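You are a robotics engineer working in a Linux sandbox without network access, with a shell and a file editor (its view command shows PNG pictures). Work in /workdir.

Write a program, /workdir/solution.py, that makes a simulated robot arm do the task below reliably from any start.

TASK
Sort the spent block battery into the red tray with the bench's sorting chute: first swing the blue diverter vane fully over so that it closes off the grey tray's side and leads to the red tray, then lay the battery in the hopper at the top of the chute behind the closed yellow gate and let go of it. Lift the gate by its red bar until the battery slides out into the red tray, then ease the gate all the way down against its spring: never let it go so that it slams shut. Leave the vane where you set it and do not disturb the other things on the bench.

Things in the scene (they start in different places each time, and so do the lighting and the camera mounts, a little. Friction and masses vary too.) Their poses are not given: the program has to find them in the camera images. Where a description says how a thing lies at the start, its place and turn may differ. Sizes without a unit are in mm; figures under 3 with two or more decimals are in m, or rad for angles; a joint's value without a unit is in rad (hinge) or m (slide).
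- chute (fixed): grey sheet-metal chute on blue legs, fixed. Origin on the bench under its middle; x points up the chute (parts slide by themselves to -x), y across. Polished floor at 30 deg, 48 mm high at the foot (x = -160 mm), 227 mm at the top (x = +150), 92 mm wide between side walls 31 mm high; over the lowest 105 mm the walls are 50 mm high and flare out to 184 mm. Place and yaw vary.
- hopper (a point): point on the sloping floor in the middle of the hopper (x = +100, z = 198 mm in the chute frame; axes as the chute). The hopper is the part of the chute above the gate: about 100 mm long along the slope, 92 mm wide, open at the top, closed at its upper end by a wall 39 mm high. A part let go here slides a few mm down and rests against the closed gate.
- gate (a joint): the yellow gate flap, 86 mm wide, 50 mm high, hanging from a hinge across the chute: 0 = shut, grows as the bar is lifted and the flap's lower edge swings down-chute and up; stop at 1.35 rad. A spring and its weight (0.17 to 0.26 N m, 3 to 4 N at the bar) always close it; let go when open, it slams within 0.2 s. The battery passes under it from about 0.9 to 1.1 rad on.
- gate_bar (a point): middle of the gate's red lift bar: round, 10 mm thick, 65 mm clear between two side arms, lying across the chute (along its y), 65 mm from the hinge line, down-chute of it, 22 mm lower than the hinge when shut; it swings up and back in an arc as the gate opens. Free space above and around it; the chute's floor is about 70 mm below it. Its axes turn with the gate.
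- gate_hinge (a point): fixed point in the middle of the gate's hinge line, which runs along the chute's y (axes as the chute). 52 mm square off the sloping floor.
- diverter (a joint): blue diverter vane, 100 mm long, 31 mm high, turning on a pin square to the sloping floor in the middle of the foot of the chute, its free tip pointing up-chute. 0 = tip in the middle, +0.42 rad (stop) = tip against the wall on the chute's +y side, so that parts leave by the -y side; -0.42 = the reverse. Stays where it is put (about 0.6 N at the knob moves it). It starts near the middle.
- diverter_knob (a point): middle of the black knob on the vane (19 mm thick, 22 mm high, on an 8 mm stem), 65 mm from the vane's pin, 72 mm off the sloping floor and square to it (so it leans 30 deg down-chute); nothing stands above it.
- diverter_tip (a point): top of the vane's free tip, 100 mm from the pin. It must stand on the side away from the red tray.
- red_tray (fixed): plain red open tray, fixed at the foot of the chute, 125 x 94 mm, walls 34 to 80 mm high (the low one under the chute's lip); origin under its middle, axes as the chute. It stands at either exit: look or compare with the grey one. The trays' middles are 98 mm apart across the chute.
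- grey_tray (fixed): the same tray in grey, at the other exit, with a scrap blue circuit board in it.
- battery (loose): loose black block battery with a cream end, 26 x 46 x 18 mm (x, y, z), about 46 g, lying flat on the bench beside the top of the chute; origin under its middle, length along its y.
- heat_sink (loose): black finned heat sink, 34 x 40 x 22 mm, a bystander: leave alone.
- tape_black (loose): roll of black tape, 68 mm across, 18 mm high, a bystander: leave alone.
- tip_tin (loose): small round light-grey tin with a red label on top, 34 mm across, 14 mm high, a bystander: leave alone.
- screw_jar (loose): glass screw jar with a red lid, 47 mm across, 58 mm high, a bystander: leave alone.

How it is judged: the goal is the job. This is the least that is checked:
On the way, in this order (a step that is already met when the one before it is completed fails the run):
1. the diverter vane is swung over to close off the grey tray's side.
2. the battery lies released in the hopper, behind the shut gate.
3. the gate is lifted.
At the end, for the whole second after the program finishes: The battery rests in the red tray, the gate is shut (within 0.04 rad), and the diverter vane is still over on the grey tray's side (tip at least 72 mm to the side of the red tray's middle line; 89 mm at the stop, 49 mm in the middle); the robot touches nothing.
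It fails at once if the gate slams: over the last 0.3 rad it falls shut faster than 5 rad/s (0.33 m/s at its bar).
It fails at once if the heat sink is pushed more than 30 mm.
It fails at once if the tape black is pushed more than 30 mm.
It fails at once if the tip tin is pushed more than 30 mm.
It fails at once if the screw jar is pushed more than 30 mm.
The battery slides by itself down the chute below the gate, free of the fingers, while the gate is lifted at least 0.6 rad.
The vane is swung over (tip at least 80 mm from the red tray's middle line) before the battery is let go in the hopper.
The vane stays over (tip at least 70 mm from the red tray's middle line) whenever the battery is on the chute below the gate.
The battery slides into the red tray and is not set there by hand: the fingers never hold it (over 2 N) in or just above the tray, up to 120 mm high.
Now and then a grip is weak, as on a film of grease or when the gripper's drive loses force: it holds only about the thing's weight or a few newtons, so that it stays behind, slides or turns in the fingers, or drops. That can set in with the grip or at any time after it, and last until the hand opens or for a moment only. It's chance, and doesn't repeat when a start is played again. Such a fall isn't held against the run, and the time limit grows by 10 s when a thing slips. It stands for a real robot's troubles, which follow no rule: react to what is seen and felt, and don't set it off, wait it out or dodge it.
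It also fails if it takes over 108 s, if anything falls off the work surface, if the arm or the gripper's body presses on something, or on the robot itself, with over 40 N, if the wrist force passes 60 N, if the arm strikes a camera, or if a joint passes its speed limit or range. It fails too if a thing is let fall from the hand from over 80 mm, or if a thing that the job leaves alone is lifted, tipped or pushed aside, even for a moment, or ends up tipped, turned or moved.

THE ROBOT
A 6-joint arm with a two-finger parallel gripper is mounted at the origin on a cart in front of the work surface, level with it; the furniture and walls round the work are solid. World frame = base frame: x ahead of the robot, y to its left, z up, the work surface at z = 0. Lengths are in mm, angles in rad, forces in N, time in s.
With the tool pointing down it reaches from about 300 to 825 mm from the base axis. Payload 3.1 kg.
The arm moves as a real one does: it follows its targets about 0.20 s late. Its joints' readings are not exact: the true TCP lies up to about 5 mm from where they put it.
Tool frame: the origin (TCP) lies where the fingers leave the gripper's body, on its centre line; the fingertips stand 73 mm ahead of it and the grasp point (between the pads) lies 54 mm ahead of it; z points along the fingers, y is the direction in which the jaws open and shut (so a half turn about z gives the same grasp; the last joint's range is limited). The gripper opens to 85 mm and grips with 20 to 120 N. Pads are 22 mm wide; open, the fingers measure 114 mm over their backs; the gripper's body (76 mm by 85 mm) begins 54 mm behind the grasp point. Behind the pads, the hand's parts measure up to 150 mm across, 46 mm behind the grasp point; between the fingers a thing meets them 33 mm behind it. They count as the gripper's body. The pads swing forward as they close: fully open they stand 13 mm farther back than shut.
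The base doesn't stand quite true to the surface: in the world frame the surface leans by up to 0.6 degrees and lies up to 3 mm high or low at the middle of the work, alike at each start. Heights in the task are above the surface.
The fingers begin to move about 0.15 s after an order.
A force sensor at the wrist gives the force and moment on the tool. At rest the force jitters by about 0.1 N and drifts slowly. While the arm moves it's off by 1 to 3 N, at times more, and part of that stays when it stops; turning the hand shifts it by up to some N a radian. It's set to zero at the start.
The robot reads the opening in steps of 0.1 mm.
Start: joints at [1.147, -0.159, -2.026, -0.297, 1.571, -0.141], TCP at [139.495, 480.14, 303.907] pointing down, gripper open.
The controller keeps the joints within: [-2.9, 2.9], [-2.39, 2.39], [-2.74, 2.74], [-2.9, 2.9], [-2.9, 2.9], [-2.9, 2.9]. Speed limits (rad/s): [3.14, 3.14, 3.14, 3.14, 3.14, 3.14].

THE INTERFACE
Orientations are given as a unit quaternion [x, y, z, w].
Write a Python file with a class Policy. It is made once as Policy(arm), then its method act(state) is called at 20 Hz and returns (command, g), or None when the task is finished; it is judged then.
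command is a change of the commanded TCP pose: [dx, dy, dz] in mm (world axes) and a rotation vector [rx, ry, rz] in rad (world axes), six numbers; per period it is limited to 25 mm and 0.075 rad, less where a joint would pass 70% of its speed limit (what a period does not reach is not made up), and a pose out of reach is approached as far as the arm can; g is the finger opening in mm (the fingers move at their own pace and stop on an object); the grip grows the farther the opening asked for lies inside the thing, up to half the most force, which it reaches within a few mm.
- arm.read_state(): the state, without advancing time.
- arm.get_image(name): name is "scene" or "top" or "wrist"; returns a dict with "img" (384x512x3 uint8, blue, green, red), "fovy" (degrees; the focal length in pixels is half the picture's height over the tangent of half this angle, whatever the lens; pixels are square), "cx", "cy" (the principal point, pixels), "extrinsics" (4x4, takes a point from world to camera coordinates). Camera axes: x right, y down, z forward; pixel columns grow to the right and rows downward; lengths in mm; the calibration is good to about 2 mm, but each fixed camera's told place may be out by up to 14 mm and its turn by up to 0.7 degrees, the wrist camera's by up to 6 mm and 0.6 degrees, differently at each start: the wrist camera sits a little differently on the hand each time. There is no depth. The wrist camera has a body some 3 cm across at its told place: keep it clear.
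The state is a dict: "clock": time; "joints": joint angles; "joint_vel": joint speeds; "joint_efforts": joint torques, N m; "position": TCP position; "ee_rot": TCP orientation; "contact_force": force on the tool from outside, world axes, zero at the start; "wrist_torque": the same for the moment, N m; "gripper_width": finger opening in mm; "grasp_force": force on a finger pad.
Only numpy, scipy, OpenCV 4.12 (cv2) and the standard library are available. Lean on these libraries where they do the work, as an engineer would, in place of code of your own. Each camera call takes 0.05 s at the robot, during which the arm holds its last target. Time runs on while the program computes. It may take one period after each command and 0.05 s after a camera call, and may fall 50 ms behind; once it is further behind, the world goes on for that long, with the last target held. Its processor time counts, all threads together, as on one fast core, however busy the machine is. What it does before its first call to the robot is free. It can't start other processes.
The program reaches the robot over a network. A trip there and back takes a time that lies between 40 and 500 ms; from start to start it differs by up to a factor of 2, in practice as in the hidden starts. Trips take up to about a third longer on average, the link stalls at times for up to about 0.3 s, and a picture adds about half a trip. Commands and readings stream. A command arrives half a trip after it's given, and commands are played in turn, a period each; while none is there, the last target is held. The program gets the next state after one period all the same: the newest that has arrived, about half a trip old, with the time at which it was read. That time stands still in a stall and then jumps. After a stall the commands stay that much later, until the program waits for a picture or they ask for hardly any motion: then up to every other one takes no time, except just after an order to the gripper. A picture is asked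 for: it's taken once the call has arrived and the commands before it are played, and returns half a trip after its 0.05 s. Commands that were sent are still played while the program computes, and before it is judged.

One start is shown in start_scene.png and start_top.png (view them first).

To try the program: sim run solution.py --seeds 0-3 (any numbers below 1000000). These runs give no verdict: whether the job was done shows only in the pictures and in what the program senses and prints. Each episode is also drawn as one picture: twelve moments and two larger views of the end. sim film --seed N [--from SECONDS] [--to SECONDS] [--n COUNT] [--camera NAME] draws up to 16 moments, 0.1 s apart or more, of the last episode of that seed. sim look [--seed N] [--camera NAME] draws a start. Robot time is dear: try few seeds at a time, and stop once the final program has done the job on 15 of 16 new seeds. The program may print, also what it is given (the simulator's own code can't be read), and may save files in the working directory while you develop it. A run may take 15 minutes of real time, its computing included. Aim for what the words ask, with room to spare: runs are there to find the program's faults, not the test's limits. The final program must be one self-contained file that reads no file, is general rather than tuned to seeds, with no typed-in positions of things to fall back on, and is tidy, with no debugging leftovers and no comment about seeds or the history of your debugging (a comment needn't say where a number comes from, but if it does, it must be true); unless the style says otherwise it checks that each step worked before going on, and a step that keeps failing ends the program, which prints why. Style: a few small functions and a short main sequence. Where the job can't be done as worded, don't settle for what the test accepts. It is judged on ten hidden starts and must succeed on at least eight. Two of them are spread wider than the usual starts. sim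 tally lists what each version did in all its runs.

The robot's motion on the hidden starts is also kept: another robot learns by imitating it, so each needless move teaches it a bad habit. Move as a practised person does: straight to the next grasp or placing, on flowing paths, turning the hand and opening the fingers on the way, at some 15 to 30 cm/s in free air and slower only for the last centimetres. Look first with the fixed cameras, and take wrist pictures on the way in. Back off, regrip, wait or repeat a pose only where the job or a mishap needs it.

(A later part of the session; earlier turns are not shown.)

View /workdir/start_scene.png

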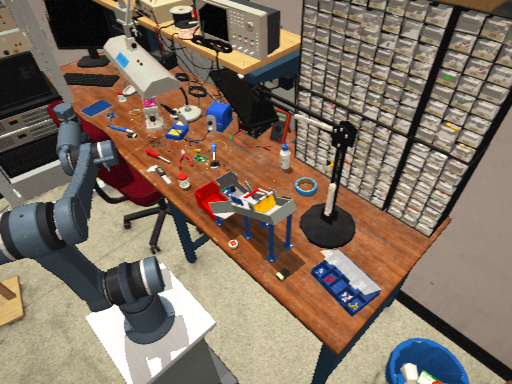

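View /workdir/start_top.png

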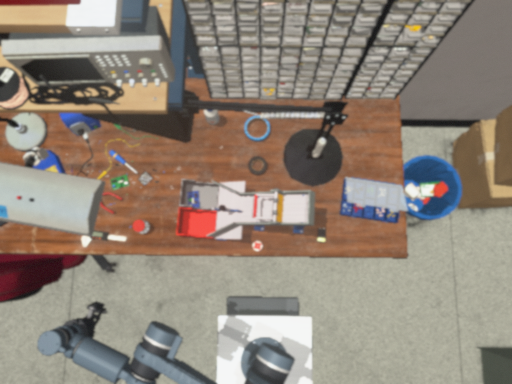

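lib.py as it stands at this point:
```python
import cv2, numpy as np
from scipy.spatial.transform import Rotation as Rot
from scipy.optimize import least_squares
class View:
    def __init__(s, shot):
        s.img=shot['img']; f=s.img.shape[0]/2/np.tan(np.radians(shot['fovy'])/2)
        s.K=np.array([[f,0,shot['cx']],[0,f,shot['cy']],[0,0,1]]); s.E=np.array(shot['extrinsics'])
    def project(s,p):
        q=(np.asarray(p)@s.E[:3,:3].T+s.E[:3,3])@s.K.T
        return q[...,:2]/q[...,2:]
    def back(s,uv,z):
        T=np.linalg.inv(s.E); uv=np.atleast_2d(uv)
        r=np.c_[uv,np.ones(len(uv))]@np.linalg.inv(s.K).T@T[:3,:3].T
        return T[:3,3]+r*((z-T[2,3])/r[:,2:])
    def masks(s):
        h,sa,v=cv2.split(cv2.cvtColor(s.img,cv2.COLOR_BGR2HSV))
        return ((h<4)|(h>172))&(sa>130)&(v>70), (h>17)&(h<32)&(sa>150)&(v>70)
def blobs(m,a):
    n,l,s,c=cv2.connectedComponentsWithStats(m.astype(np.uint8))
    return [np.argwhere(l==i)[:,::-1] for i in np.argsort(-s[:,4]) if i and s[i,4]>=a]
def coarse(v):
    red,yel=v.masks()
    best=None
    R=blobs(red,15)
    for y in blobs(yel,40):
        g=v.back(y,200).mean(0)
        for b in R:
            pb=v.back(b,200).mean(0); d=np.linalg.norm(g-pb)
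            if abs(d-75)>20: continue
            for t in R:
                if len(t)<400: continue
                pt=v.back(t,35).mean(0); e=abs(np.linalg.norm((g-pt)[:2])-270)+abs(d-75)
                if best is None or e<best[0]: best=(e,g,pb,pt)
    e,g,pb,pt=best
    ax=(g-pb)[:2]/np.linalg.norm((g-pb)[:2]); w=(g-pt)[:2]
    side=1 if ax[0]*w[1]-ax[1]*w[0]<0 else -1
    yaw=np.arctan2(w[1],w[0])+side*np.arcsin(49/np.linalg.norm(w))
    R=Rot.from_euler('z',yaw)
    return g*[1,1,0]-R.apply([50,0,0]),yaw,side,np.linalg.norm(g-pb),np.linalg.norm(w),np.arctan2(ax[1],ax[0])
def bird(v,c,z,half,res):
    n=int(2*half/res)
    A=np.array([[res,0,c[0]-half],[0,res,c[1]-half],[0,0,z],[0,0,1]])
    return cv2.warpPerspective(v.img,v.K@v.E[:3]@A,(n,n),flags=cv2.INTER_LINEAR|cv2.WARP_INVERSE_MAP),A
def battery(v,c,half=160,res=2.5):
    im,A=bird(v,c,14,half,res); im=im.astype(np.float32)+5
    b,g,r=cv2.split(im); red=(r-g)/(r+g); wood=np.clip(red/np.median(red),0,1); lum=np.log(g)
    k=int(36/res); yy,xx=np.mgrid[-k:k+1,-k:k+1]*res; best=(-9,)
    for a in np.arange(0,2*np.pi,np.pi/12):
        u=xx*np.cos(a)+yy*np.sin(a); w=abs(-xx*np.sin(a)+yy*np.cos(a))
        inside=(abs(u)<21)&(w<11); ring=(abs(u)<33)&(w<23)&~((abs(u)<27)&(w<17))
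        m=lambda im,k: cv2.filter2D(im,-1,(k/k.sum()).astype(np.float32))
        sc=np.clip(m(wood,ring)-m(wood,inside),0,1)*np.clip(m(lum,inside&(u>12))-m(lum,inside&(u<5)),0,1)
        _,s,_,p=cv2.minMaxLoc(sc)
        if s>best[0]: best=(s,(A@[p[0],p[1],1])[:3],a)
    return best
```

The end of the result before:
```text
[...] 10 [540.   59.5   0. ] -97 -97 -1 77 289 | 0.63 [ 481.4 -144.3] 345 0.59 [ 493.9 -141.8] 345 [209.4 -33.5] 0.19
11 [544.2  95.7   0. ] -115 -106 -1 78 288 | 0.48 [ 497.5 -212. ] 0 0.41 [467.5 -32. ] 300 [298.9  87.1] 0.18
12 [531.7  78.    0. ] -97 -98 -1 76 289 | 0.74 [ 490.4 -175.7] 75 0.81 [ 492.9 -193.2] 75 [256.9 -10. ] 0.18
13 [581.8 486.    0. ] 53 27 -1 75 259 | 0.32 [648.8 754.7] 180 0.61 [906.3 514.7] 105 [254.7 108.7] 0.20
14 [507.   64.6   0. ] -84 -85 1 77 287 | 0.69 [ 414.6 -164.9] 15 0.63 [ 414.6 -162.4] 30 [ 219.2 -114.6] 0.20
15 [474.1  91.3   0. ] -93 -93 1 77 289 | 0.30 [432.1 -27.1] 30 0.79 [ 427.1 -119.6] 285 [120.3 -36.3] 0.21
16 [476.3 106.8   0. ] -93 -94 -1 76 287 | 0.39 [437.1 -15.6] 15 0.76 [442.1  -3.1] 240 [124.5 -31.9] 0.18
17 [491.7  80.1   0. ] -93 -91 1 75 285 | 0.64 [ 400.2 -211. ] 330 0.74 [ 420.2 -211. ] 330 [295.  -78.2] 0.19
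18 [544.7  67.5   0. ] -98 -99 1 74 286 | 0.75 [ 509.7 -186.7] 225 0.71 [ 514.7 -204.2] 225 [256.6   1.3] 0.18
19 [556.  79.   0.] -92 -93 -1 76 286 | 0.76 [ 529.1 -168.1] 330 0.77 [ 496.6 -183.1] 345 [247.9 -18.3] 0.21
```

```bash
cd /workdir; sed -i 's/if abs(d-75)>20: continue/if abs(d-76)>12: continue/; s/-270)+abs(d-75)/-287)+abs(d-76)/' lib.py
cat > body1.py <<'E'
import pickle,os
from scipy.spatial.transform import Slerp
def tool(yaw,head,tilt):
    return Rot.from_euler('z',yaw)*Rot.from_euler('y',-tilt)*Rot.from_euler('z',head)*Rot.from_euler('x',np.pi)
class Policy:
    def __init__(s,arm):
        s.arm=arm; s.st=arm.read_state(); s.p=np.array(s.st['position']); s.R=Rot.from_quat(s.st['ee_rot']); s.g=85; s.log=[]; s.shots=[]; s.gen=s.main()
    def act(s,st):
        s.st=st; s.log.append((st,s.p.copy(),s.R.as_quat())); return next(s.gen,None)
    def go(s,gp,R,wait=14):
        p=gp-R.apply([0,0,54]); p0,R0=s.p,s.R; rv=(R*R0.inv()).as_rotvec()
        n=int(max(np.linalg.norm(p-p0)/9,np.linalg.norm(rv)/0.035,8))
        for i in range(1,n+1):
            u=(1-np.cos(np.pi*i/n))/2; q=p0+u*(p-p0); Q=Rot.from_rotvec(rv*u)*R0
            c=np.r_[q-s.p,(Q*s.R.inv()).as_rotvec()]; s.p,s.R=q,Q; yield c,s.g
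        for i in range(wait): yield np.zeros(6),s.g
    def snap(s):
        w=s.arm.get_image('wrist'); st=s.arm.read_state(); s.shots.append((w,st)); print(np.round(st['position']-s.p,1),np.round((Rot.from_quat(st['ee_rot'])*s.R.inv()).as_rotvec(),3),np.round(st['joints'],2),np.round(st['contact_force'],1))
    def main(s):
        s.snap()
        o,yaw,side,*_=coarse(View(s.arm.get_image('top'))); C=Rot.from_euler('z',yaw); W=lambda *p:o+C.apply(p)
        yield from s.go(np.array([350,230,340.]),tool(yaw,2.6,0),0)
        for p,h,t in [((-130,0,330),180,0),((-180,0,260),180,30),((-120,0,310),90,20),((-90,0,270),90,45),((60,0,340),180,30),((60,0,370),90,0),((250,-80,330),135,0)]:
            yield from s.go(W(*p),tool(yaw,np.radians(h),np.radians(t))); s.snap()
        s.g=30
        yield from s.go(W(290,-100,150),tool(yaw,np.radians(135),0)); s.snap()
        pickle.dump(dict(log=s.log,shots=s.shots,o=o,yaw=yaw),open('d/e%d.pkl'%os.getpid(),'wb'))
E
cat lib.py body1.py > ex.py; sim run ex.py --seeds 9; ls d pics
```

```text
seed 9: ran (22.93 s)
  peaks (forces smoothed over 0.04 s; joint_speed as a share of its limit): {'wrist_N': 2.31, 'joint_speed': 0.48}
  printed:
    [ 0. -0.  0.] [ 0. -0. -0.] [ 1.15 -0.16 -2.03 -0.29  1.57 -0.14] [-0.1 -0.  -0. ]
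    [0.8 2.8 5.2] [ 0.014 -0.004  0.002] [ 0.27  0.11 -1.52 -0.07  1.58 -1.36] [-0.1  1.  -0.1]
    [1.4 2.  5.4] [ 0.014 -0.003  0.002] [ 0.51  0.35 -1.37  0.09  1.11 -1.07] [ 0.1  1.2 -0. ]
    [0.9 2.7 5.3] [-0.004 -0.013  0.006] [ 0.38  0.19 -1.46  0.02  1.23  0.33] [-2.4 -1.6  0.8]
    [0.8 2.8 5.2] [-0.004 -0.009  0.011] [ 0.45  0.3  -1.44  0.18  0.85  0.52] [-2.5 -1.   1.6]
    [0.9 2.7 5.2] [ 0.014 -0.002  0.004] [ 0.14  0.05 -1.61 -0.05  1.06 -1.49] [-0.   1.  -0.3]
    [0.9 2.8 5.3] [-0.004 -0.014  0.002] [-0.05  0.01 -1.52  0.03  1.57 -0.11] [-2.5 -2.1  0. ]
    [0.5 1.9 5.5] [ 0.007 -0.013 -0.   ] [-0.43 -0.13 -1.76 -0.07  1.58 -1.28] [-0.6 -1.4 -0. ]
    [0.9 2.8 5.4] [ 0.008 -0.013  0.002] [-0.52  0.05 -2.13 -0.62  1.58 -1.36] [-0.7 -1.  -0. ]
seed 9 drawn, picture: /workdir/pics/film_23_9.png
1 run
d:
e1189.pkl
g00.pkl
g01.pkl
g02.pkl
g03.pkl
g04.pkl
g05.pkl
g06.pkl
g07.pkl
g08.pkl
g09.pkl
g10.pkl
g11.pkl
g12.pkl
g13.pkl
g14.pkl
g15.pkl
g16.pkl
g17.pkl
g18.pkl
g19.pkl

pics:
film_23_9.png
look_1.png
```

```bash
cd /workdir; cat > t3.py <<'E'
from lib import *
import pickle
np.set_printoptions(precision=2,suppress=True,linewidth=200)
d=pickle.load(open('d/e1189.pkl','rb'))
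im=[s[0]['img'] for s in d['shots'][1:]]
cv2.imwrite('a.png',np.vstack([np.hstack(im[:4]),np.hstack(im[4:])]))
for st,p,q in d['log'][:100:3]: print('%.2f'%st['clock'],st['position'],p,st['contact_force'])
for w,st in d['shots']:
    T=np.eye(4);T[:3,:3]=Rot.from_quat(st['ee_rot']).as_matrix();T[:3,3]=st['position']
    X=np.linalg.inv(w['extrinsics']@T);print(X[:3,3],Rot.from_matrix(X[:3,:3]).as_euler('ZYX',degrees=True))
print(d['o'],d['yaw'])
E
python3 t3.py
```

View /workdir/a.png

View /workdir/pics/film_23_9.png

```text
0.00 [138.62 477.39 298.67] [138.62 477.39 298.67] [0. 0. 0.]
0.59 [138.63 477.38 298.71] [142.03 473.4  300.21] [-0.12  0.    0.02]
0.72 [138.61 477.31 299.  ] [152.04 461.69 304.72] [-0.18 -0.07 -0.43]
0.89 [141.07 475.77 304.82] [168.01 443.   311.92] [-0.42  0.31 -0.08]
1.03 [148.02 468.31 309.88] [188.9  418.55 321.35] [-1.57  1.03 -0.25]
1.19 [164.24 450.9  316.07] [213.36 389.92 332.38] [-0.09  0.5   0.32]
1.33 [182.8  429.96 324.39] [239.82 358.95 344.31] [ 0.42  0.68 -0.27]
1.48 [206.06 403.31 334.97] [266.58 327.64 356.38] [ 0.51  0.81 -0.55]
1.63 [231.74 373.62 346.54] [291.89 298.01 367.79] [-0.61 -0.65  1.17]
1.77 [255.86 343.65 354.16] [314.14 271.97 377.83] [-0.1  -0.87 -0.05]
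1.93 [281.09 313.4  363.97] [331.88 251.21 385.83] [ 0.72 -0.58  0.03]
2.09 [306.69 283.21 375.56] [343.96 237.07 391.28] [ 0.05 -0.09 -0.24]
2.23 [325.5  260.66 383.68] [349.62 230.45 393.83] [0.39 0.16 0.84]
2.38 [339.5  242.67 390.88] [353.89 230.   393.81] [-0.1   0.05  0.86]
2.53 [347.67 233.72 397.19] [373.53 230.03 392.88] [-0.09 -0.73  0.3 ]
2.68 [353.24 232.25 398.23] [406.65 230.06 391.3 ] [-0.7  -0.5   0.75]
2.83 [367.21 233.76 397.04] [447.76 230.11 389.34] [-1.17 -0.75  0.44]
2.98 [393.63 236.69 396.04] [490.06 230.16 387.33] [-0.31 -0.58  0.1 ]
3.13 [429.29 237.03 394.28] [526.54 230.2  385.59] [-0.32 -0.14  0.31]
3.27 [463.57 237.46 392.76] [551.16 230.23 384.41] [-0.16  0.48 -0.05]
3.42 [503.72 237.7  390.42] [559.85 230.24 384.  ] [ 0.33  0.77 -0.9 ]
3.58 [534.1  236.88 388.28] [559.85 230.24 384.  ] [ 1.18  0.75 -0.66]
3.73 [553.3  232.51 387.01] [559.85 230.24 384.  ] [ 0.32 -0.18 -0.79]
3.86 [558.11 232.91 388.14] [559.85 230.24 384.  ] [0.14 0.59 0.28]
4.04 [560.01 233.06 388.97] [559.85 230.24 384.  ] [-0.05  0.97 -0.2 ]
4.45 [560.66 233.   389.22] [559.79 231.2  383.03] [-0.07  0.91 -0.06]
4.60 [560.69 232.98 389.22] [558.97 244.71 369.46] [-0.17  0.89 -0.14]
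4.75 [561.82 232.36 387.81] [557.53 268.67 345.38] [ 0.34 -0.18  0.41]
4.90 [562.19 242.78 377.22] [556.08 292.63 321.31] [0.75 0.56 0.78]
5.05 [561.13 263.67 357.47] [555.27 306.14 307.73] [ 0.32  0.21 -0.28]
5.20 [559.38 286.37 334.12] [555.21 307.1  306.77] [0.1  0.96 0.21]
5.35 [554.71 308.02 317.99] [555.21 307.1  306.77] [-0.94  4.19 -1.09]
5.50 [555.43 311.   313.37] [555.21 307.1  306.77] [-0.36  1.26 -0.22]
5.66 [556.46 309.67 312.71] [555.21 307.1  306.77] [-0.08  0.87 -0.12]
[ 66.58  20.23 -69.91] [ 90.07   0.01 -15.23]
[ 66.62  20.14 -69.92] [ 90.07   0.   -15.23]
[ 66.56  20.21 -70.08] [ 90.07   0.02 -15.2 ]
[ 66.58  20.19 -69.97] [ 90.07   0.01 -15.23]
[ 66.52  20.3  -69.98] [ 90.08  -0.   -15.23]
[ 66.68  20.23 -69.88] [ 90.07   0.01 -15.24]
[ 66.58  20.21 -69.99] [ 90.07   0.01 -15.23]
[ 66.06  20.52 -69.93] [ 90.14   0.02 -15.24]
[ 66.72  20.16 -70.07] [ 90.06   0.02 -15.21]
[567.68 100.47   0.  ] -1.5105152977953433
```

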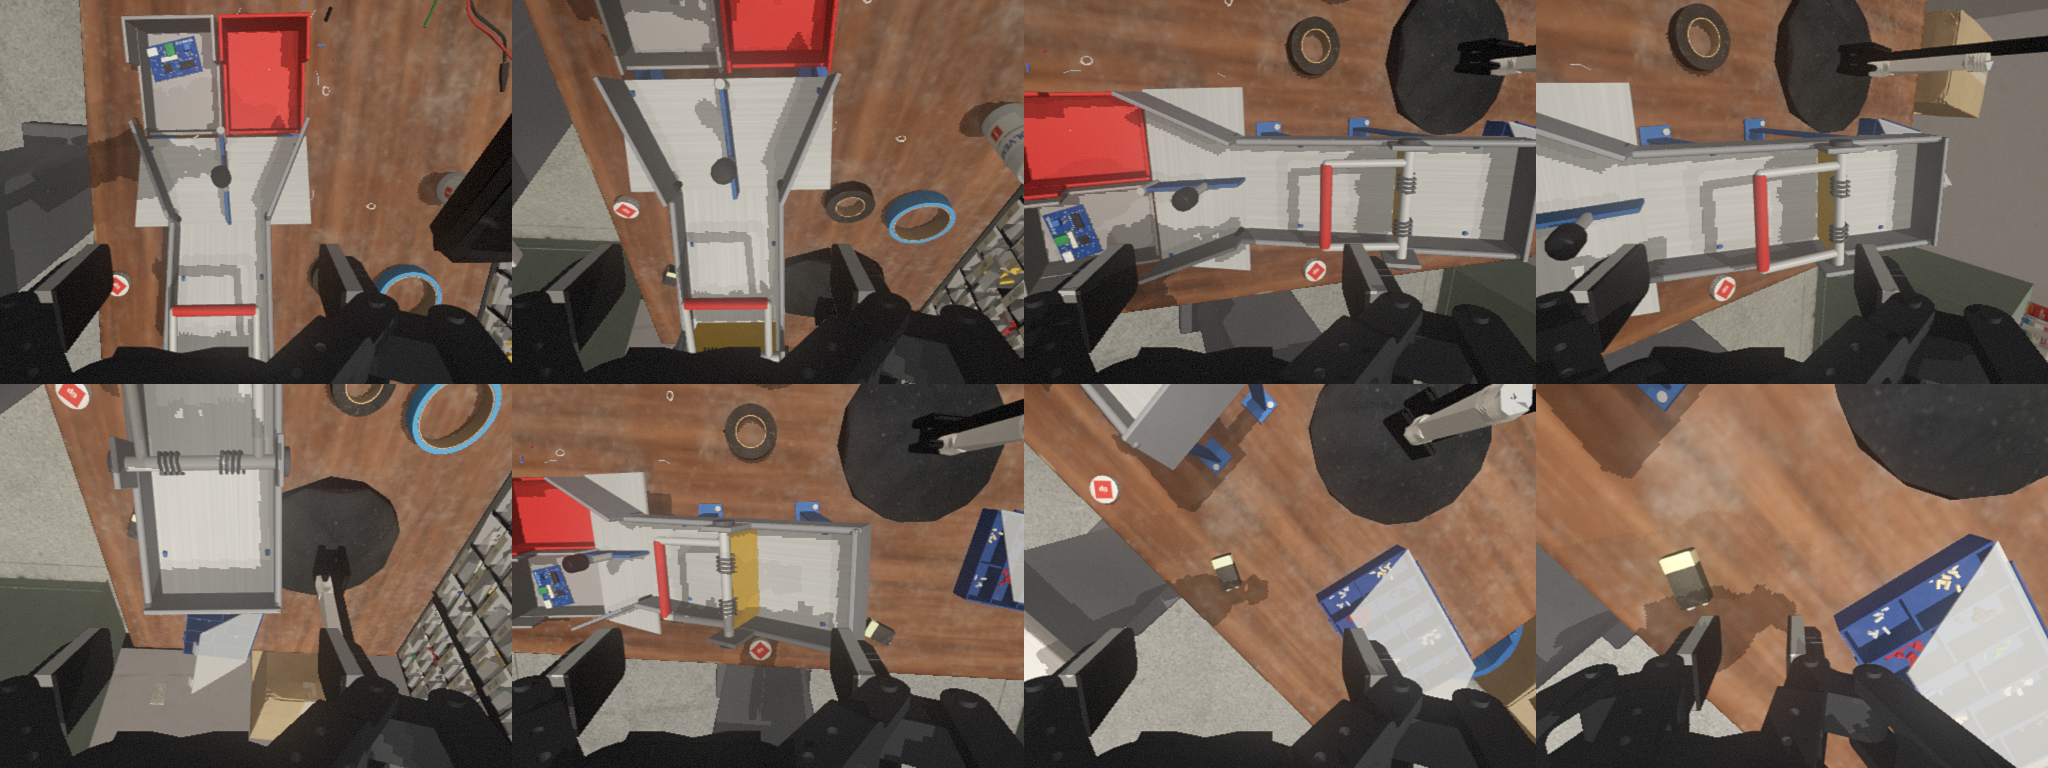

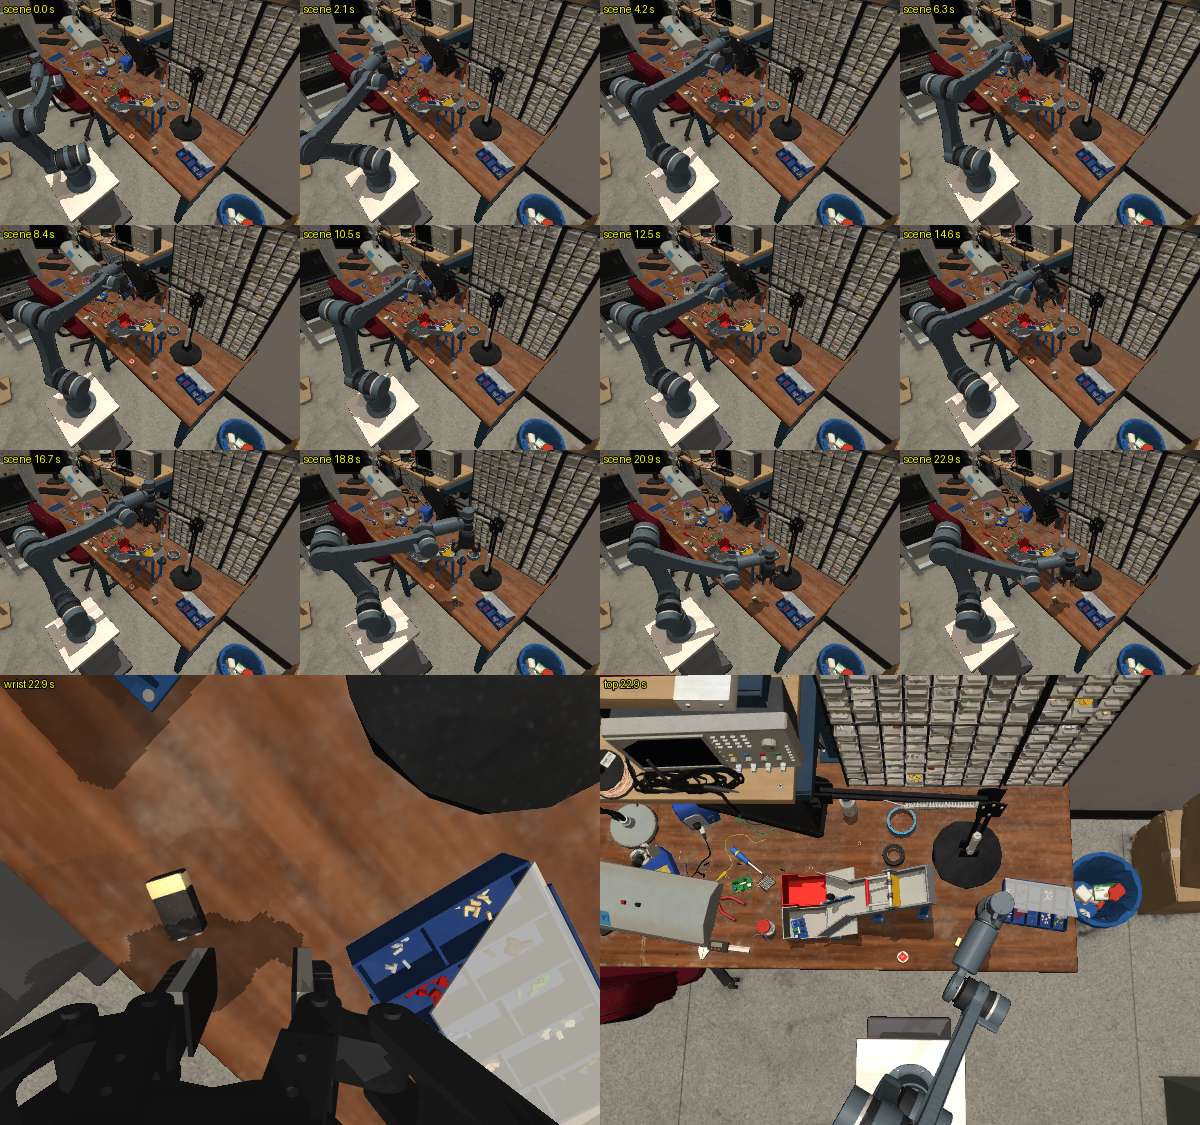

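```bash
cd /workdir; cat > t3.py <<'E'
from lib import *
import pickle
d=pickle.load(open('d/e1189.pkl','rb'))
im=[cv2.resize(s[0]['img'],None,fx=2,fy=2,interpolation=cv2.INTER_CUBIC) for s in d['shots']]
cv2.imwrite('a.png',np.vstack([np.hstack(im[1:3]),np.hstack(im[3:5])]))
cv2.imwrite('b.png',np.vstack([np.hstack(im[5:7]),np.hstack([im[7],im[0]])]))
E
python3 t3.py
```

View /workdir/a.png

View /workdir/b.png

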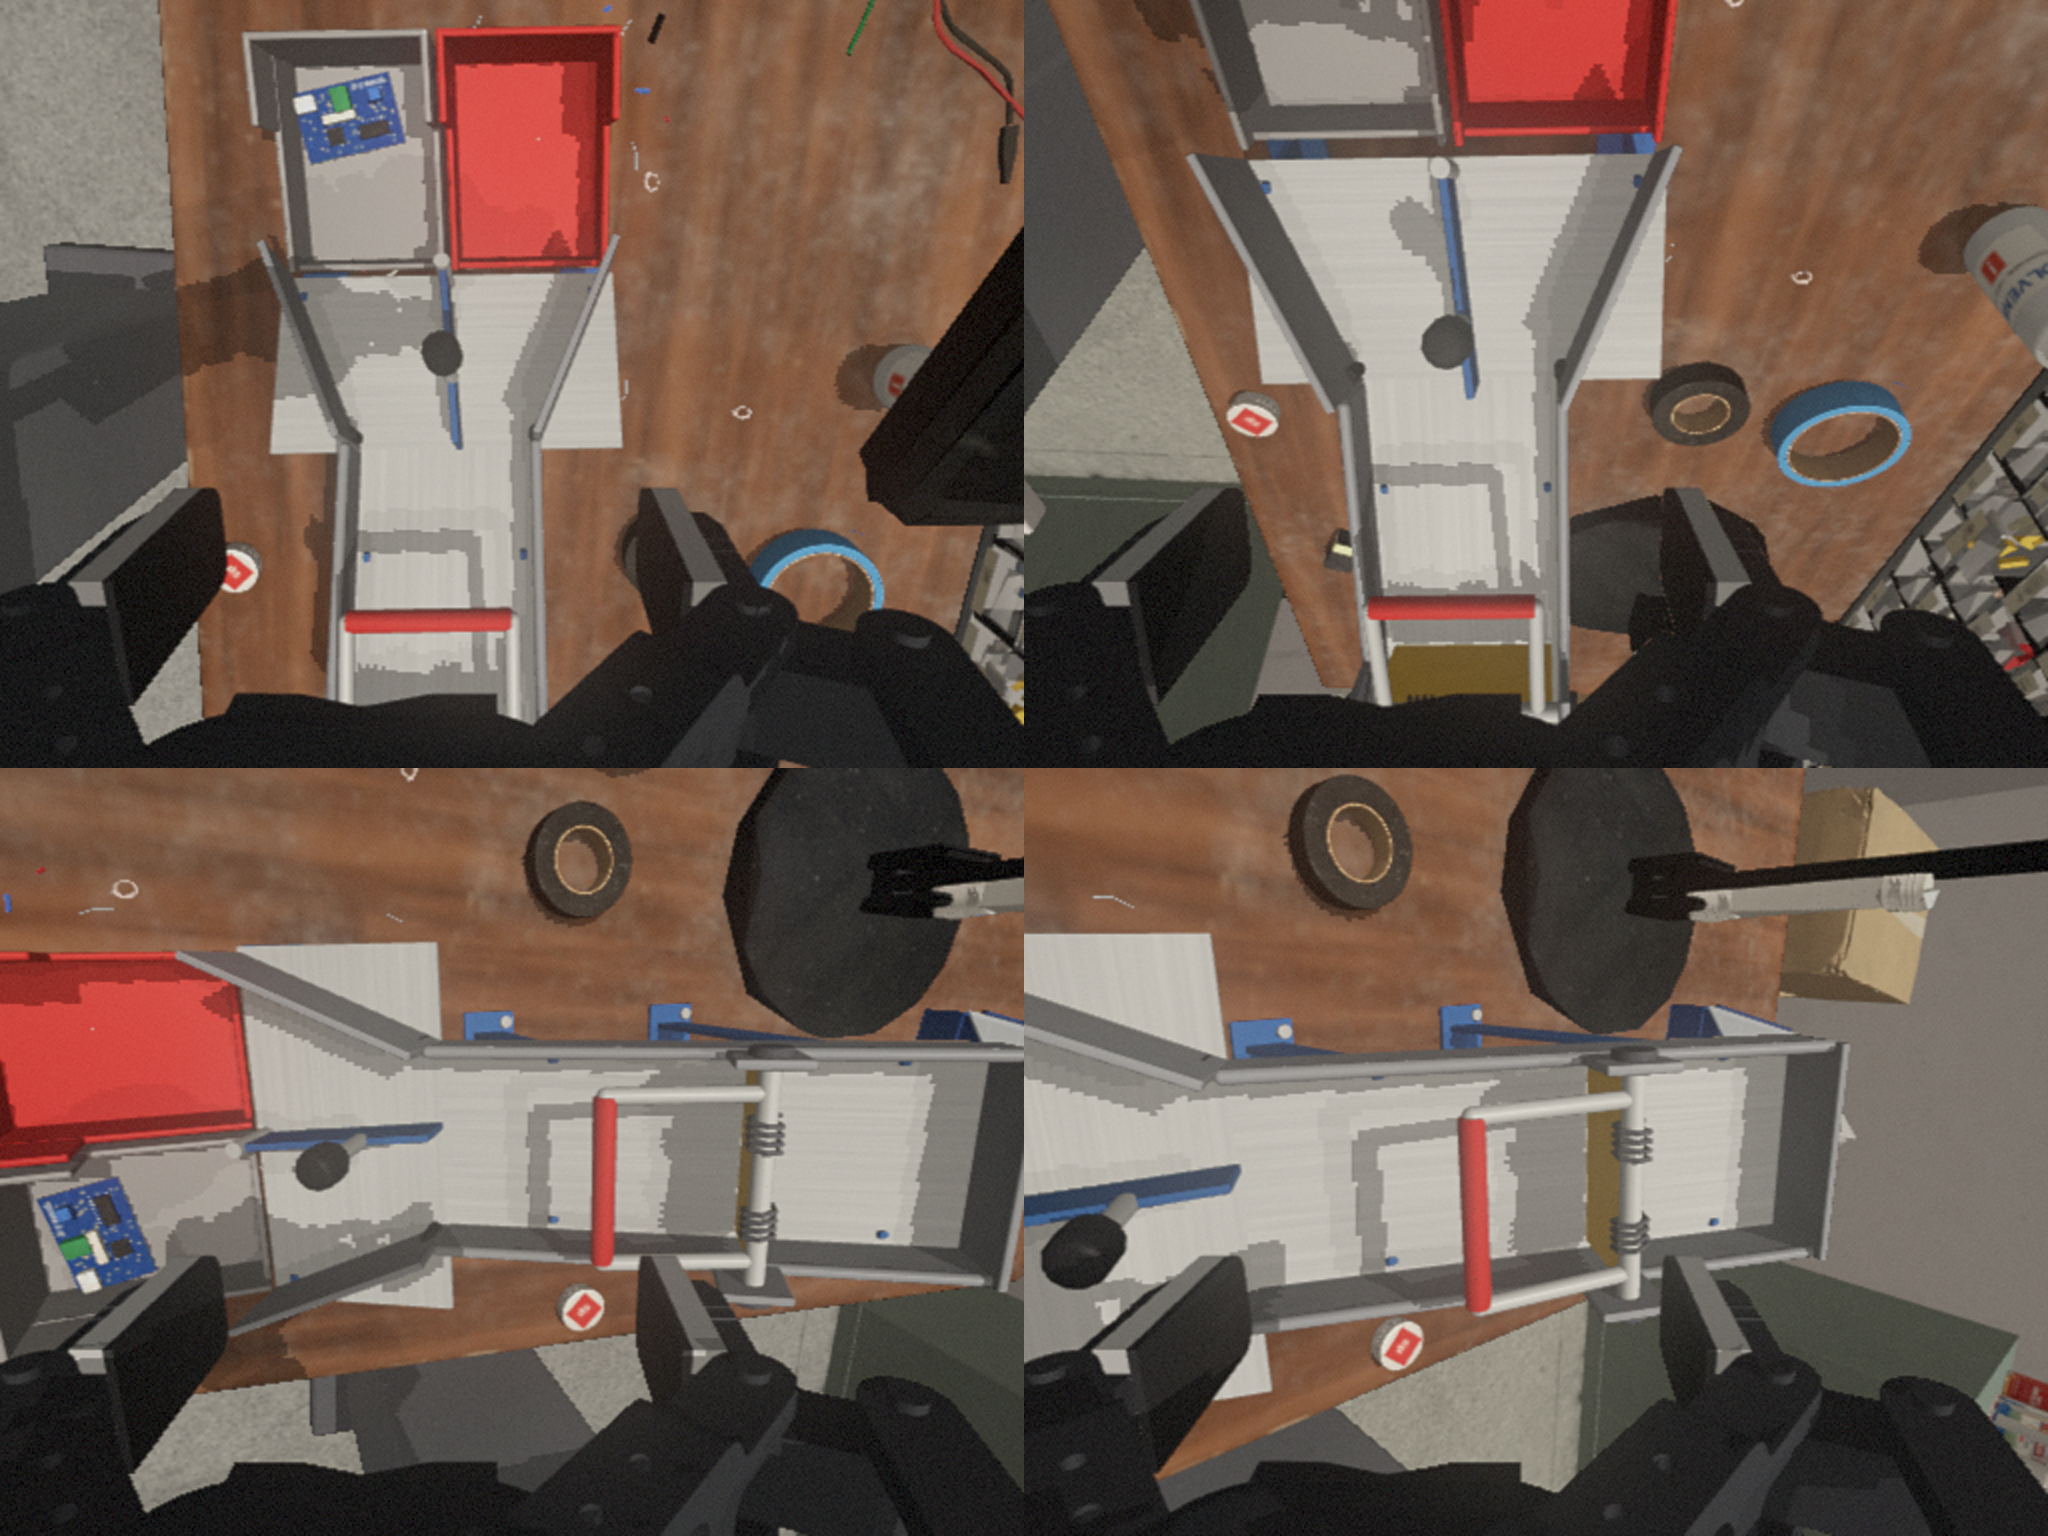

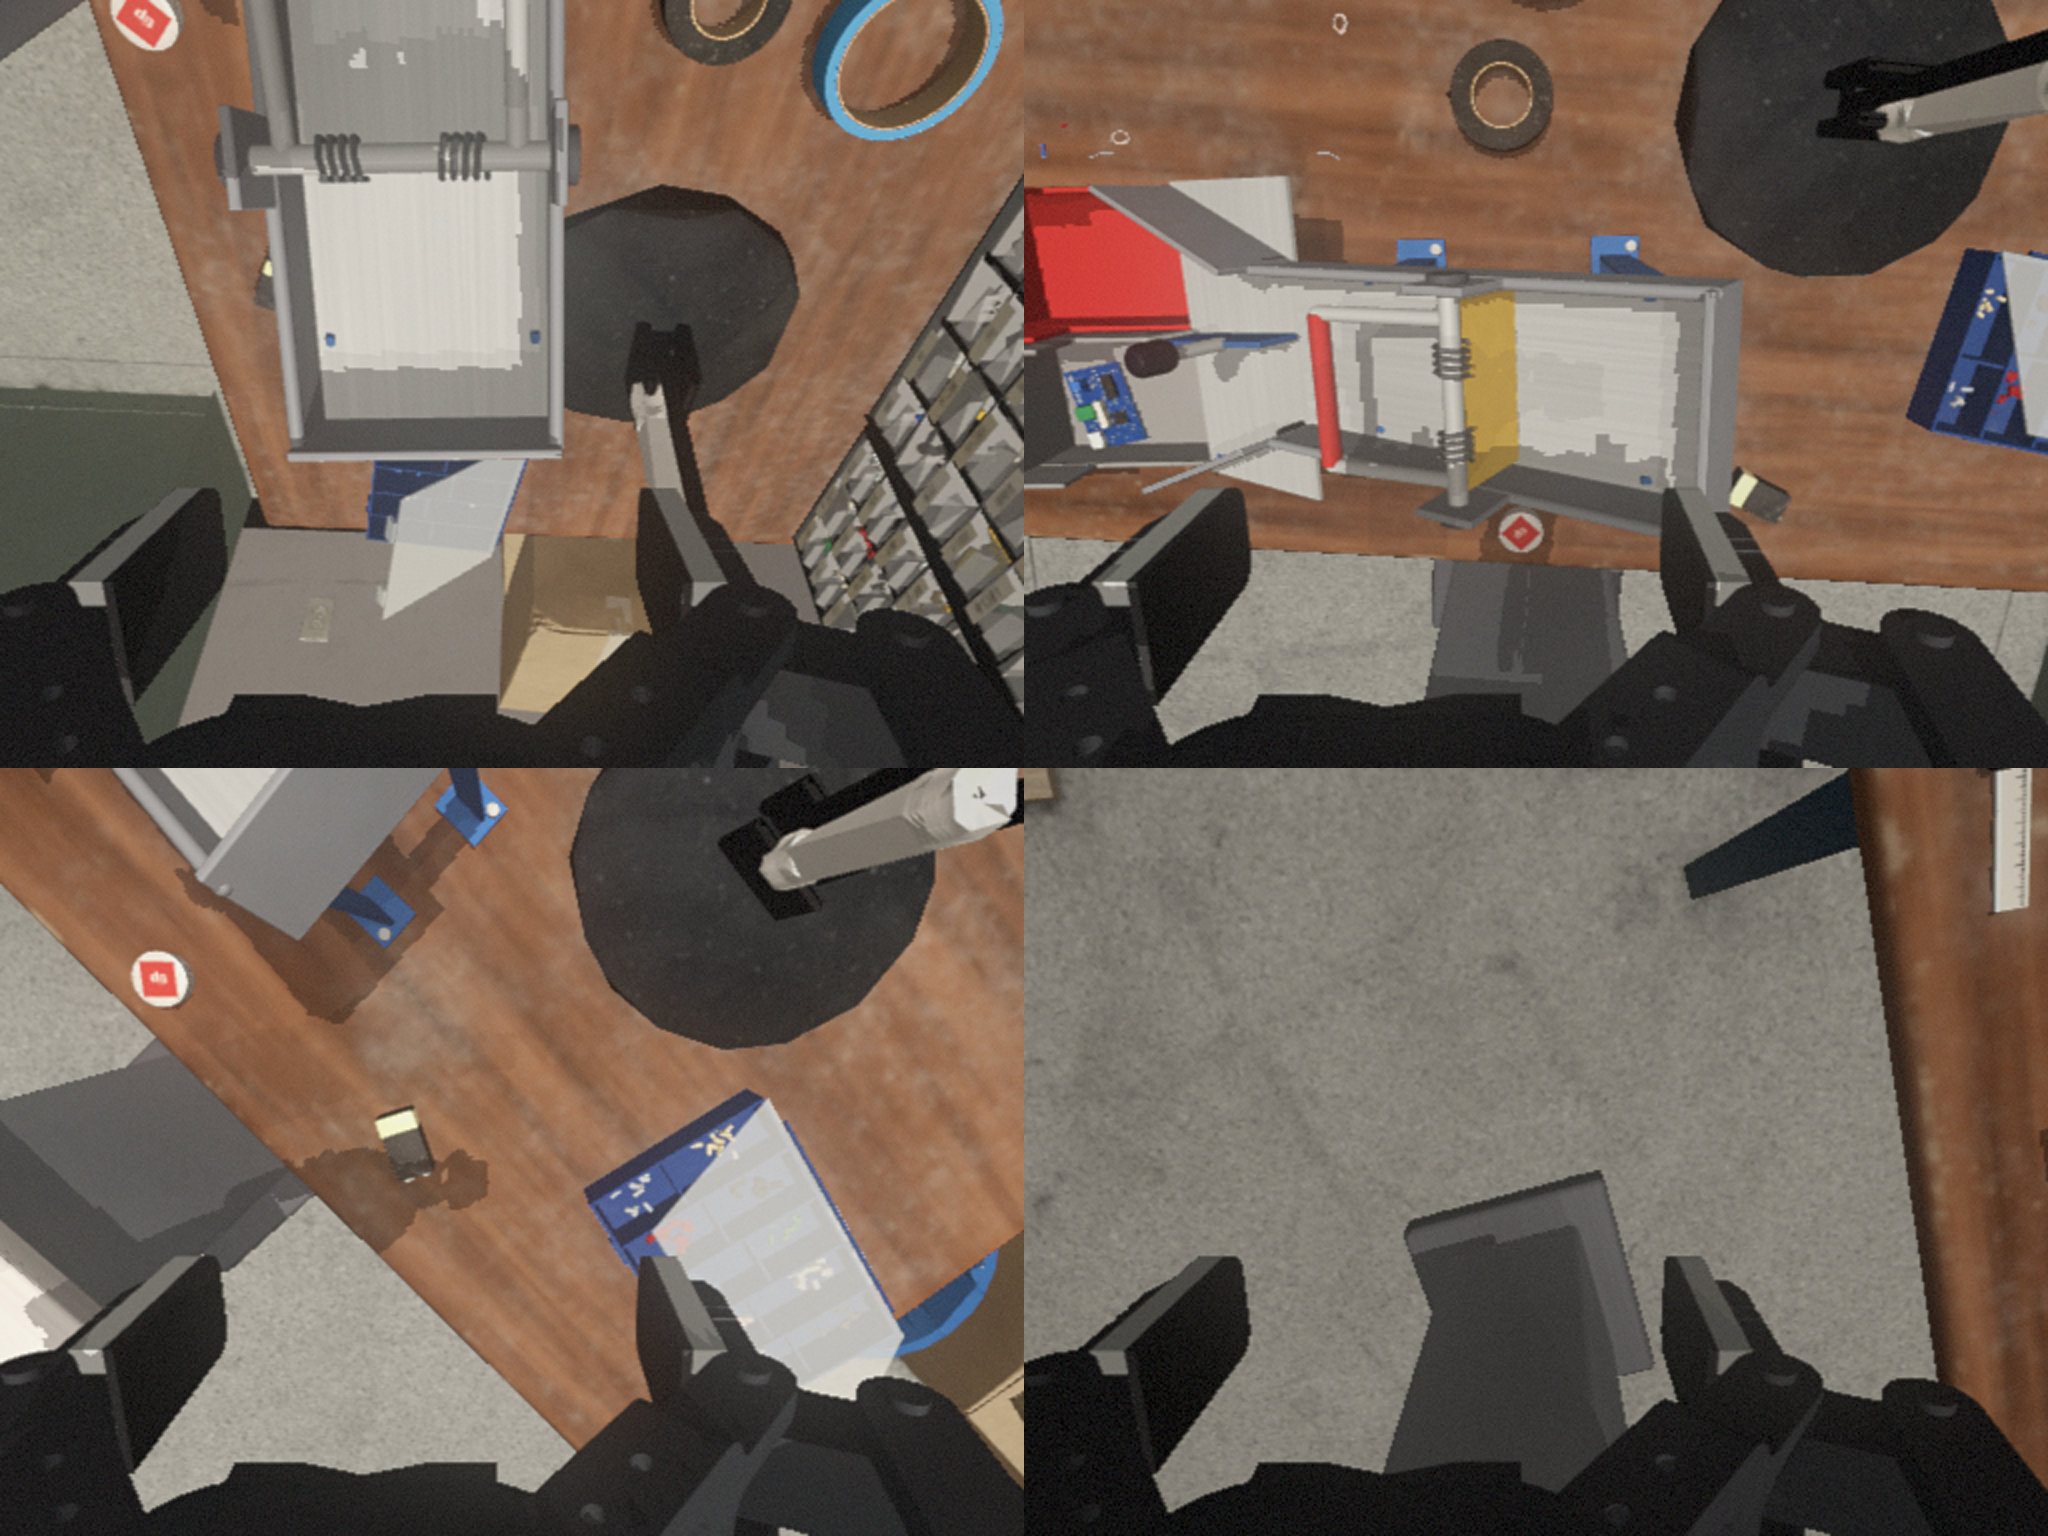

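```bash
cd /workdir; cat > ba.py <<'E'
from lib import *
import pickle
np.set_printoptions(precision=2,suppress=True,linewidth=200)
d=pickle.load(open('d/e1189.pkl','rb'))
O={'pl+':{1:(622,447),2:(1661,377),3:(436,942),4:(1210,934),6:(1287,177)},
'pl-':{1:(271,454),2:(1263,383),3:(452,1308),4:(1271,1391),6:(1322,499)},
'knob':{1:(441,353),2:(1447,342),3:(322,1166),4:(1083,1251),6:(1151,358)},
'pin':{1:(441,260),2:(1439,167),3:(233,1151)},
'bar':{1:(428,620.5),2:(1451,607),3:(604,1181),4:(1475,1211),6:(1324,389)},
's1':{3:(882,1234),4:(1713,1221),5:(330,340),6:(1646,480)},
's2':{1:(366,556),2:(1384,488),3:(553,1219),4:(1391,1260),6:(1380,429)},
'tin':{2:(1251,419),3:(582,1309),4:(1399,1347),6:(1521,533),7:(159,978)},
'b1':{3:(686,1013),4:(1477,1014),6:(1631,245),7:(493,809)},
'b2':{3:(506,1022),4:(1284,1031),6:(1436,248)},
'h+':{3:(766,1137),4:(1632,1143),5:(462,156),6:(1451,358)},
'h-':{3:(759,1222),4:(1630,1233),5:(338,158),6:(1455,446)},
'tip':{1:(458,447),2:(1471,397),3:(440,1124),4:(1240,1166)},
'tray':{1:(452,266),2:(1458,138),3:(252,1126)},
}
def view(i,c):
    v=View(d['shots'][i][0]);T=np.eye(4);T[:3,:3]=Rot.from_rotvec(c[3:]).as_matrix();T[:3,3]=c[:3];v.E=np.linalg.inv(T)@v.E;return v
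def res(x):
    V={i:view(i,x[:6]) for i in range(1,8)};r=[]
    for k,(n,o) in enumerate(O.items()):
        for i,p in o.items(): r+=list(V[i].project(x[6+3*k:9+3*k])-((np.array(p)%[1024,768])/2-.25))
    return np.r_[r,x[:3]/8,x[3:6]/.01]
x=np.r_[np.zeros(6),np.tile([560,100,100],len(O))]
s=least_squares(res,x,loss='soft_l1');x=s.x;print(x[:3],np.degrees(x[3:6]),np.std(s.fun)); print(np.sqrt(np.diag(np.linalg.inv(s.jac.T@s.jac)))[:3]*.5)
P=dict(zip(O,x[6:].reshape(-1,3)))
y=P['pl+']-P['pl-'];yaw=np.arctan2(y[1],y[0])-np.pi/2;C=Rot.from_euler('z',yaw);m=(P['pl+']+P['pl-'])/2
o=m-C.apply([-160+105*.866,0,0]);o[2]=0;print(o,yaw,d['o'],d['yaw'])
S=Rot.from_euler('y',-np.pi/6)
for n,p in P.items(): q=C.inv().apply(p-o);print(n,q,S.inv().apply(q-[-160,0,48]))
# fingers
w,st=d['shots'][0];T=np.eye(4);T[:3,:3]=Rot.from_quat(st['ee_rot']).as_matrix();T[:3,3]=st['position']
for c in (np.zeros(6),x[:6]):
  v=view(0,c);v.E=v.E@T
  print([v.project([a,b,z])*2+[1024.5,768.5] for b in(-42.7,42.7) for a,z in((11,60),(-11,60),(11,22.5))])
# kinematics
q=np.array([l[0]['joints'] for l in d['log'][::4]]);p=np.array([l[0]['position'] for l in d['log'][::4]]);r=Rot.from_quat([l[0]['ee_rot'] for l in d['log'][::4]])
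def fk(q,L):
    R=Rot.from_euler('z',q[:,0]);p=np.zeros((len(q),3))+[0,0,L[0]];pts=[p]
    for ax,a,t in(('y',q[:,1],[0,0,L[1]]),('y',-q[:,2],[0,L[3],L[2]]),('y',q[:,3],[0,0,L[4]]),('z',q[:,4],[0,L[5],0])):
        pass
print(np.c_[q,p,r.apply([0,0,1])][::8])
E
python3 ba.py
```

```text
[-2.33 -0.2   1.8 ] [-0.24 -0.12 -0.36] 0.555050745623041
[0.46 0.47 0.36]
[550.53  93.74   0.  ] -1.4869249000140545 [567.68 100.47   0.  ] -1.5105152977953433
pl+ [-69.07  97.66 100.09] [104.79  97.66  -0.35]
pl- [-69.07 -97.66 100.43] [104.96 -97.66  -0.06]
knob [-134.74    5.33  146.32] [71.04  5.33 72.52]
pin [-172.35    0.19   82.21] [ 6.41  0.19 35.8 ]
bar [-27.55   0.63 198.14] [189.77   0.63  63.8 ]
s1 [118.21 -41.91 208.22] [321.05 -41.91  -0.35]
s2 [-20.89 -41.56 129.59] [161.26 -41.56   1.1 ]
tin [  52.18 -167.75   13.58] [ 166.54 -167.75 -135.9 ]
b1 [136.    50.23   7.41] [ 236.04   50.23 -183.15]
b2 [-1.78 50.08  7.  ] [ 116.52   50.08 -114.62]
h+ [ 33.47  18.75 220.31] [253.7   18.75  52.49]
h- [ 33.49 -19.16 220.37] [253.75 -19.16  52.53]
tip [-75.65  10.51 116.84] [107.46  10.51  17.44]
tray [-164.03    2.62   38.36] [-8.31  2.62 -6.33]
[array([1231.68, 1243.19]), array([1244.  , 1339.01]), array([1124.59, 1341.47]), array([1649.03, 1242.67]), array([1644.8 , 1338.53]), array([1687.45, 1340.78])]
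[array([1240.41, 1240.56]), array([1252.12, 1337.32]), array([1133.99, 1340.39]), array([1662.73, 1242.79]), array([1657.25, 1339.58]), array([1705.71, 1343.59])]
[[   1.15   -0.16   -2.03   -0.29    1.57   -0.14  138.62  477.39  298.67   -0.01   -0.01   -1.  ]
 [   0.61   -0.47   -2.05   -0.02    1.57   -0.53  296.9   294.79  371.17    0.      0.     -1.  ]
 [   0.29    0.07   -1.57   -0.07    1.59   -1.31  542.84  235.77  387.6    -0.      0.01   -1.  ]
 [   0.51    0.34   -1.38    0.07    1.13   -1.08  555.43  311.    313.37    0.03   -0.47   -0.88]
 [   0.47    0.31   -1.37    0.1     1.16   -0.55  557.68  290.42  332.08    0.01   -0.44   -0.9 ]
 [   0.38    0.19   -1.46    0.02    1.23    0.33  560.21  241.74  365.99    0.03   -0.35   -0.94]
 [   0.45    0.3    -1.44    0.18    0.85    0.52  560.82  231.2   313.41    0.06   -0.71   -0.7 ]
 [   0.24    0.09   -1.65   -0.11    0.98   -0.93  568.79  120.75  368.59    0.09   -0.55   -0.83]
 [   0.13    0.05   -1.6    -0.04    1.07   -1.47  570.29   69.88  393.32    0.03   -0.48   -0.88]
 [  -0.02    0.04   -1.47    0.09    1.5    -0.31  572.42   47.06  427.4    -0.03   -0.07   -1.  ]
 [  -0.13   -0.04   -1.6    -0.      1.57   -0.38  555.96   -3.71  419.87    0.01   -0.     -1.  ]
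 [  -0.43   -0.13   -1.78   -0.09    1.58   -1.28  503.39 -151.18  382.28    0.01    0.01   -1.  ]]
```

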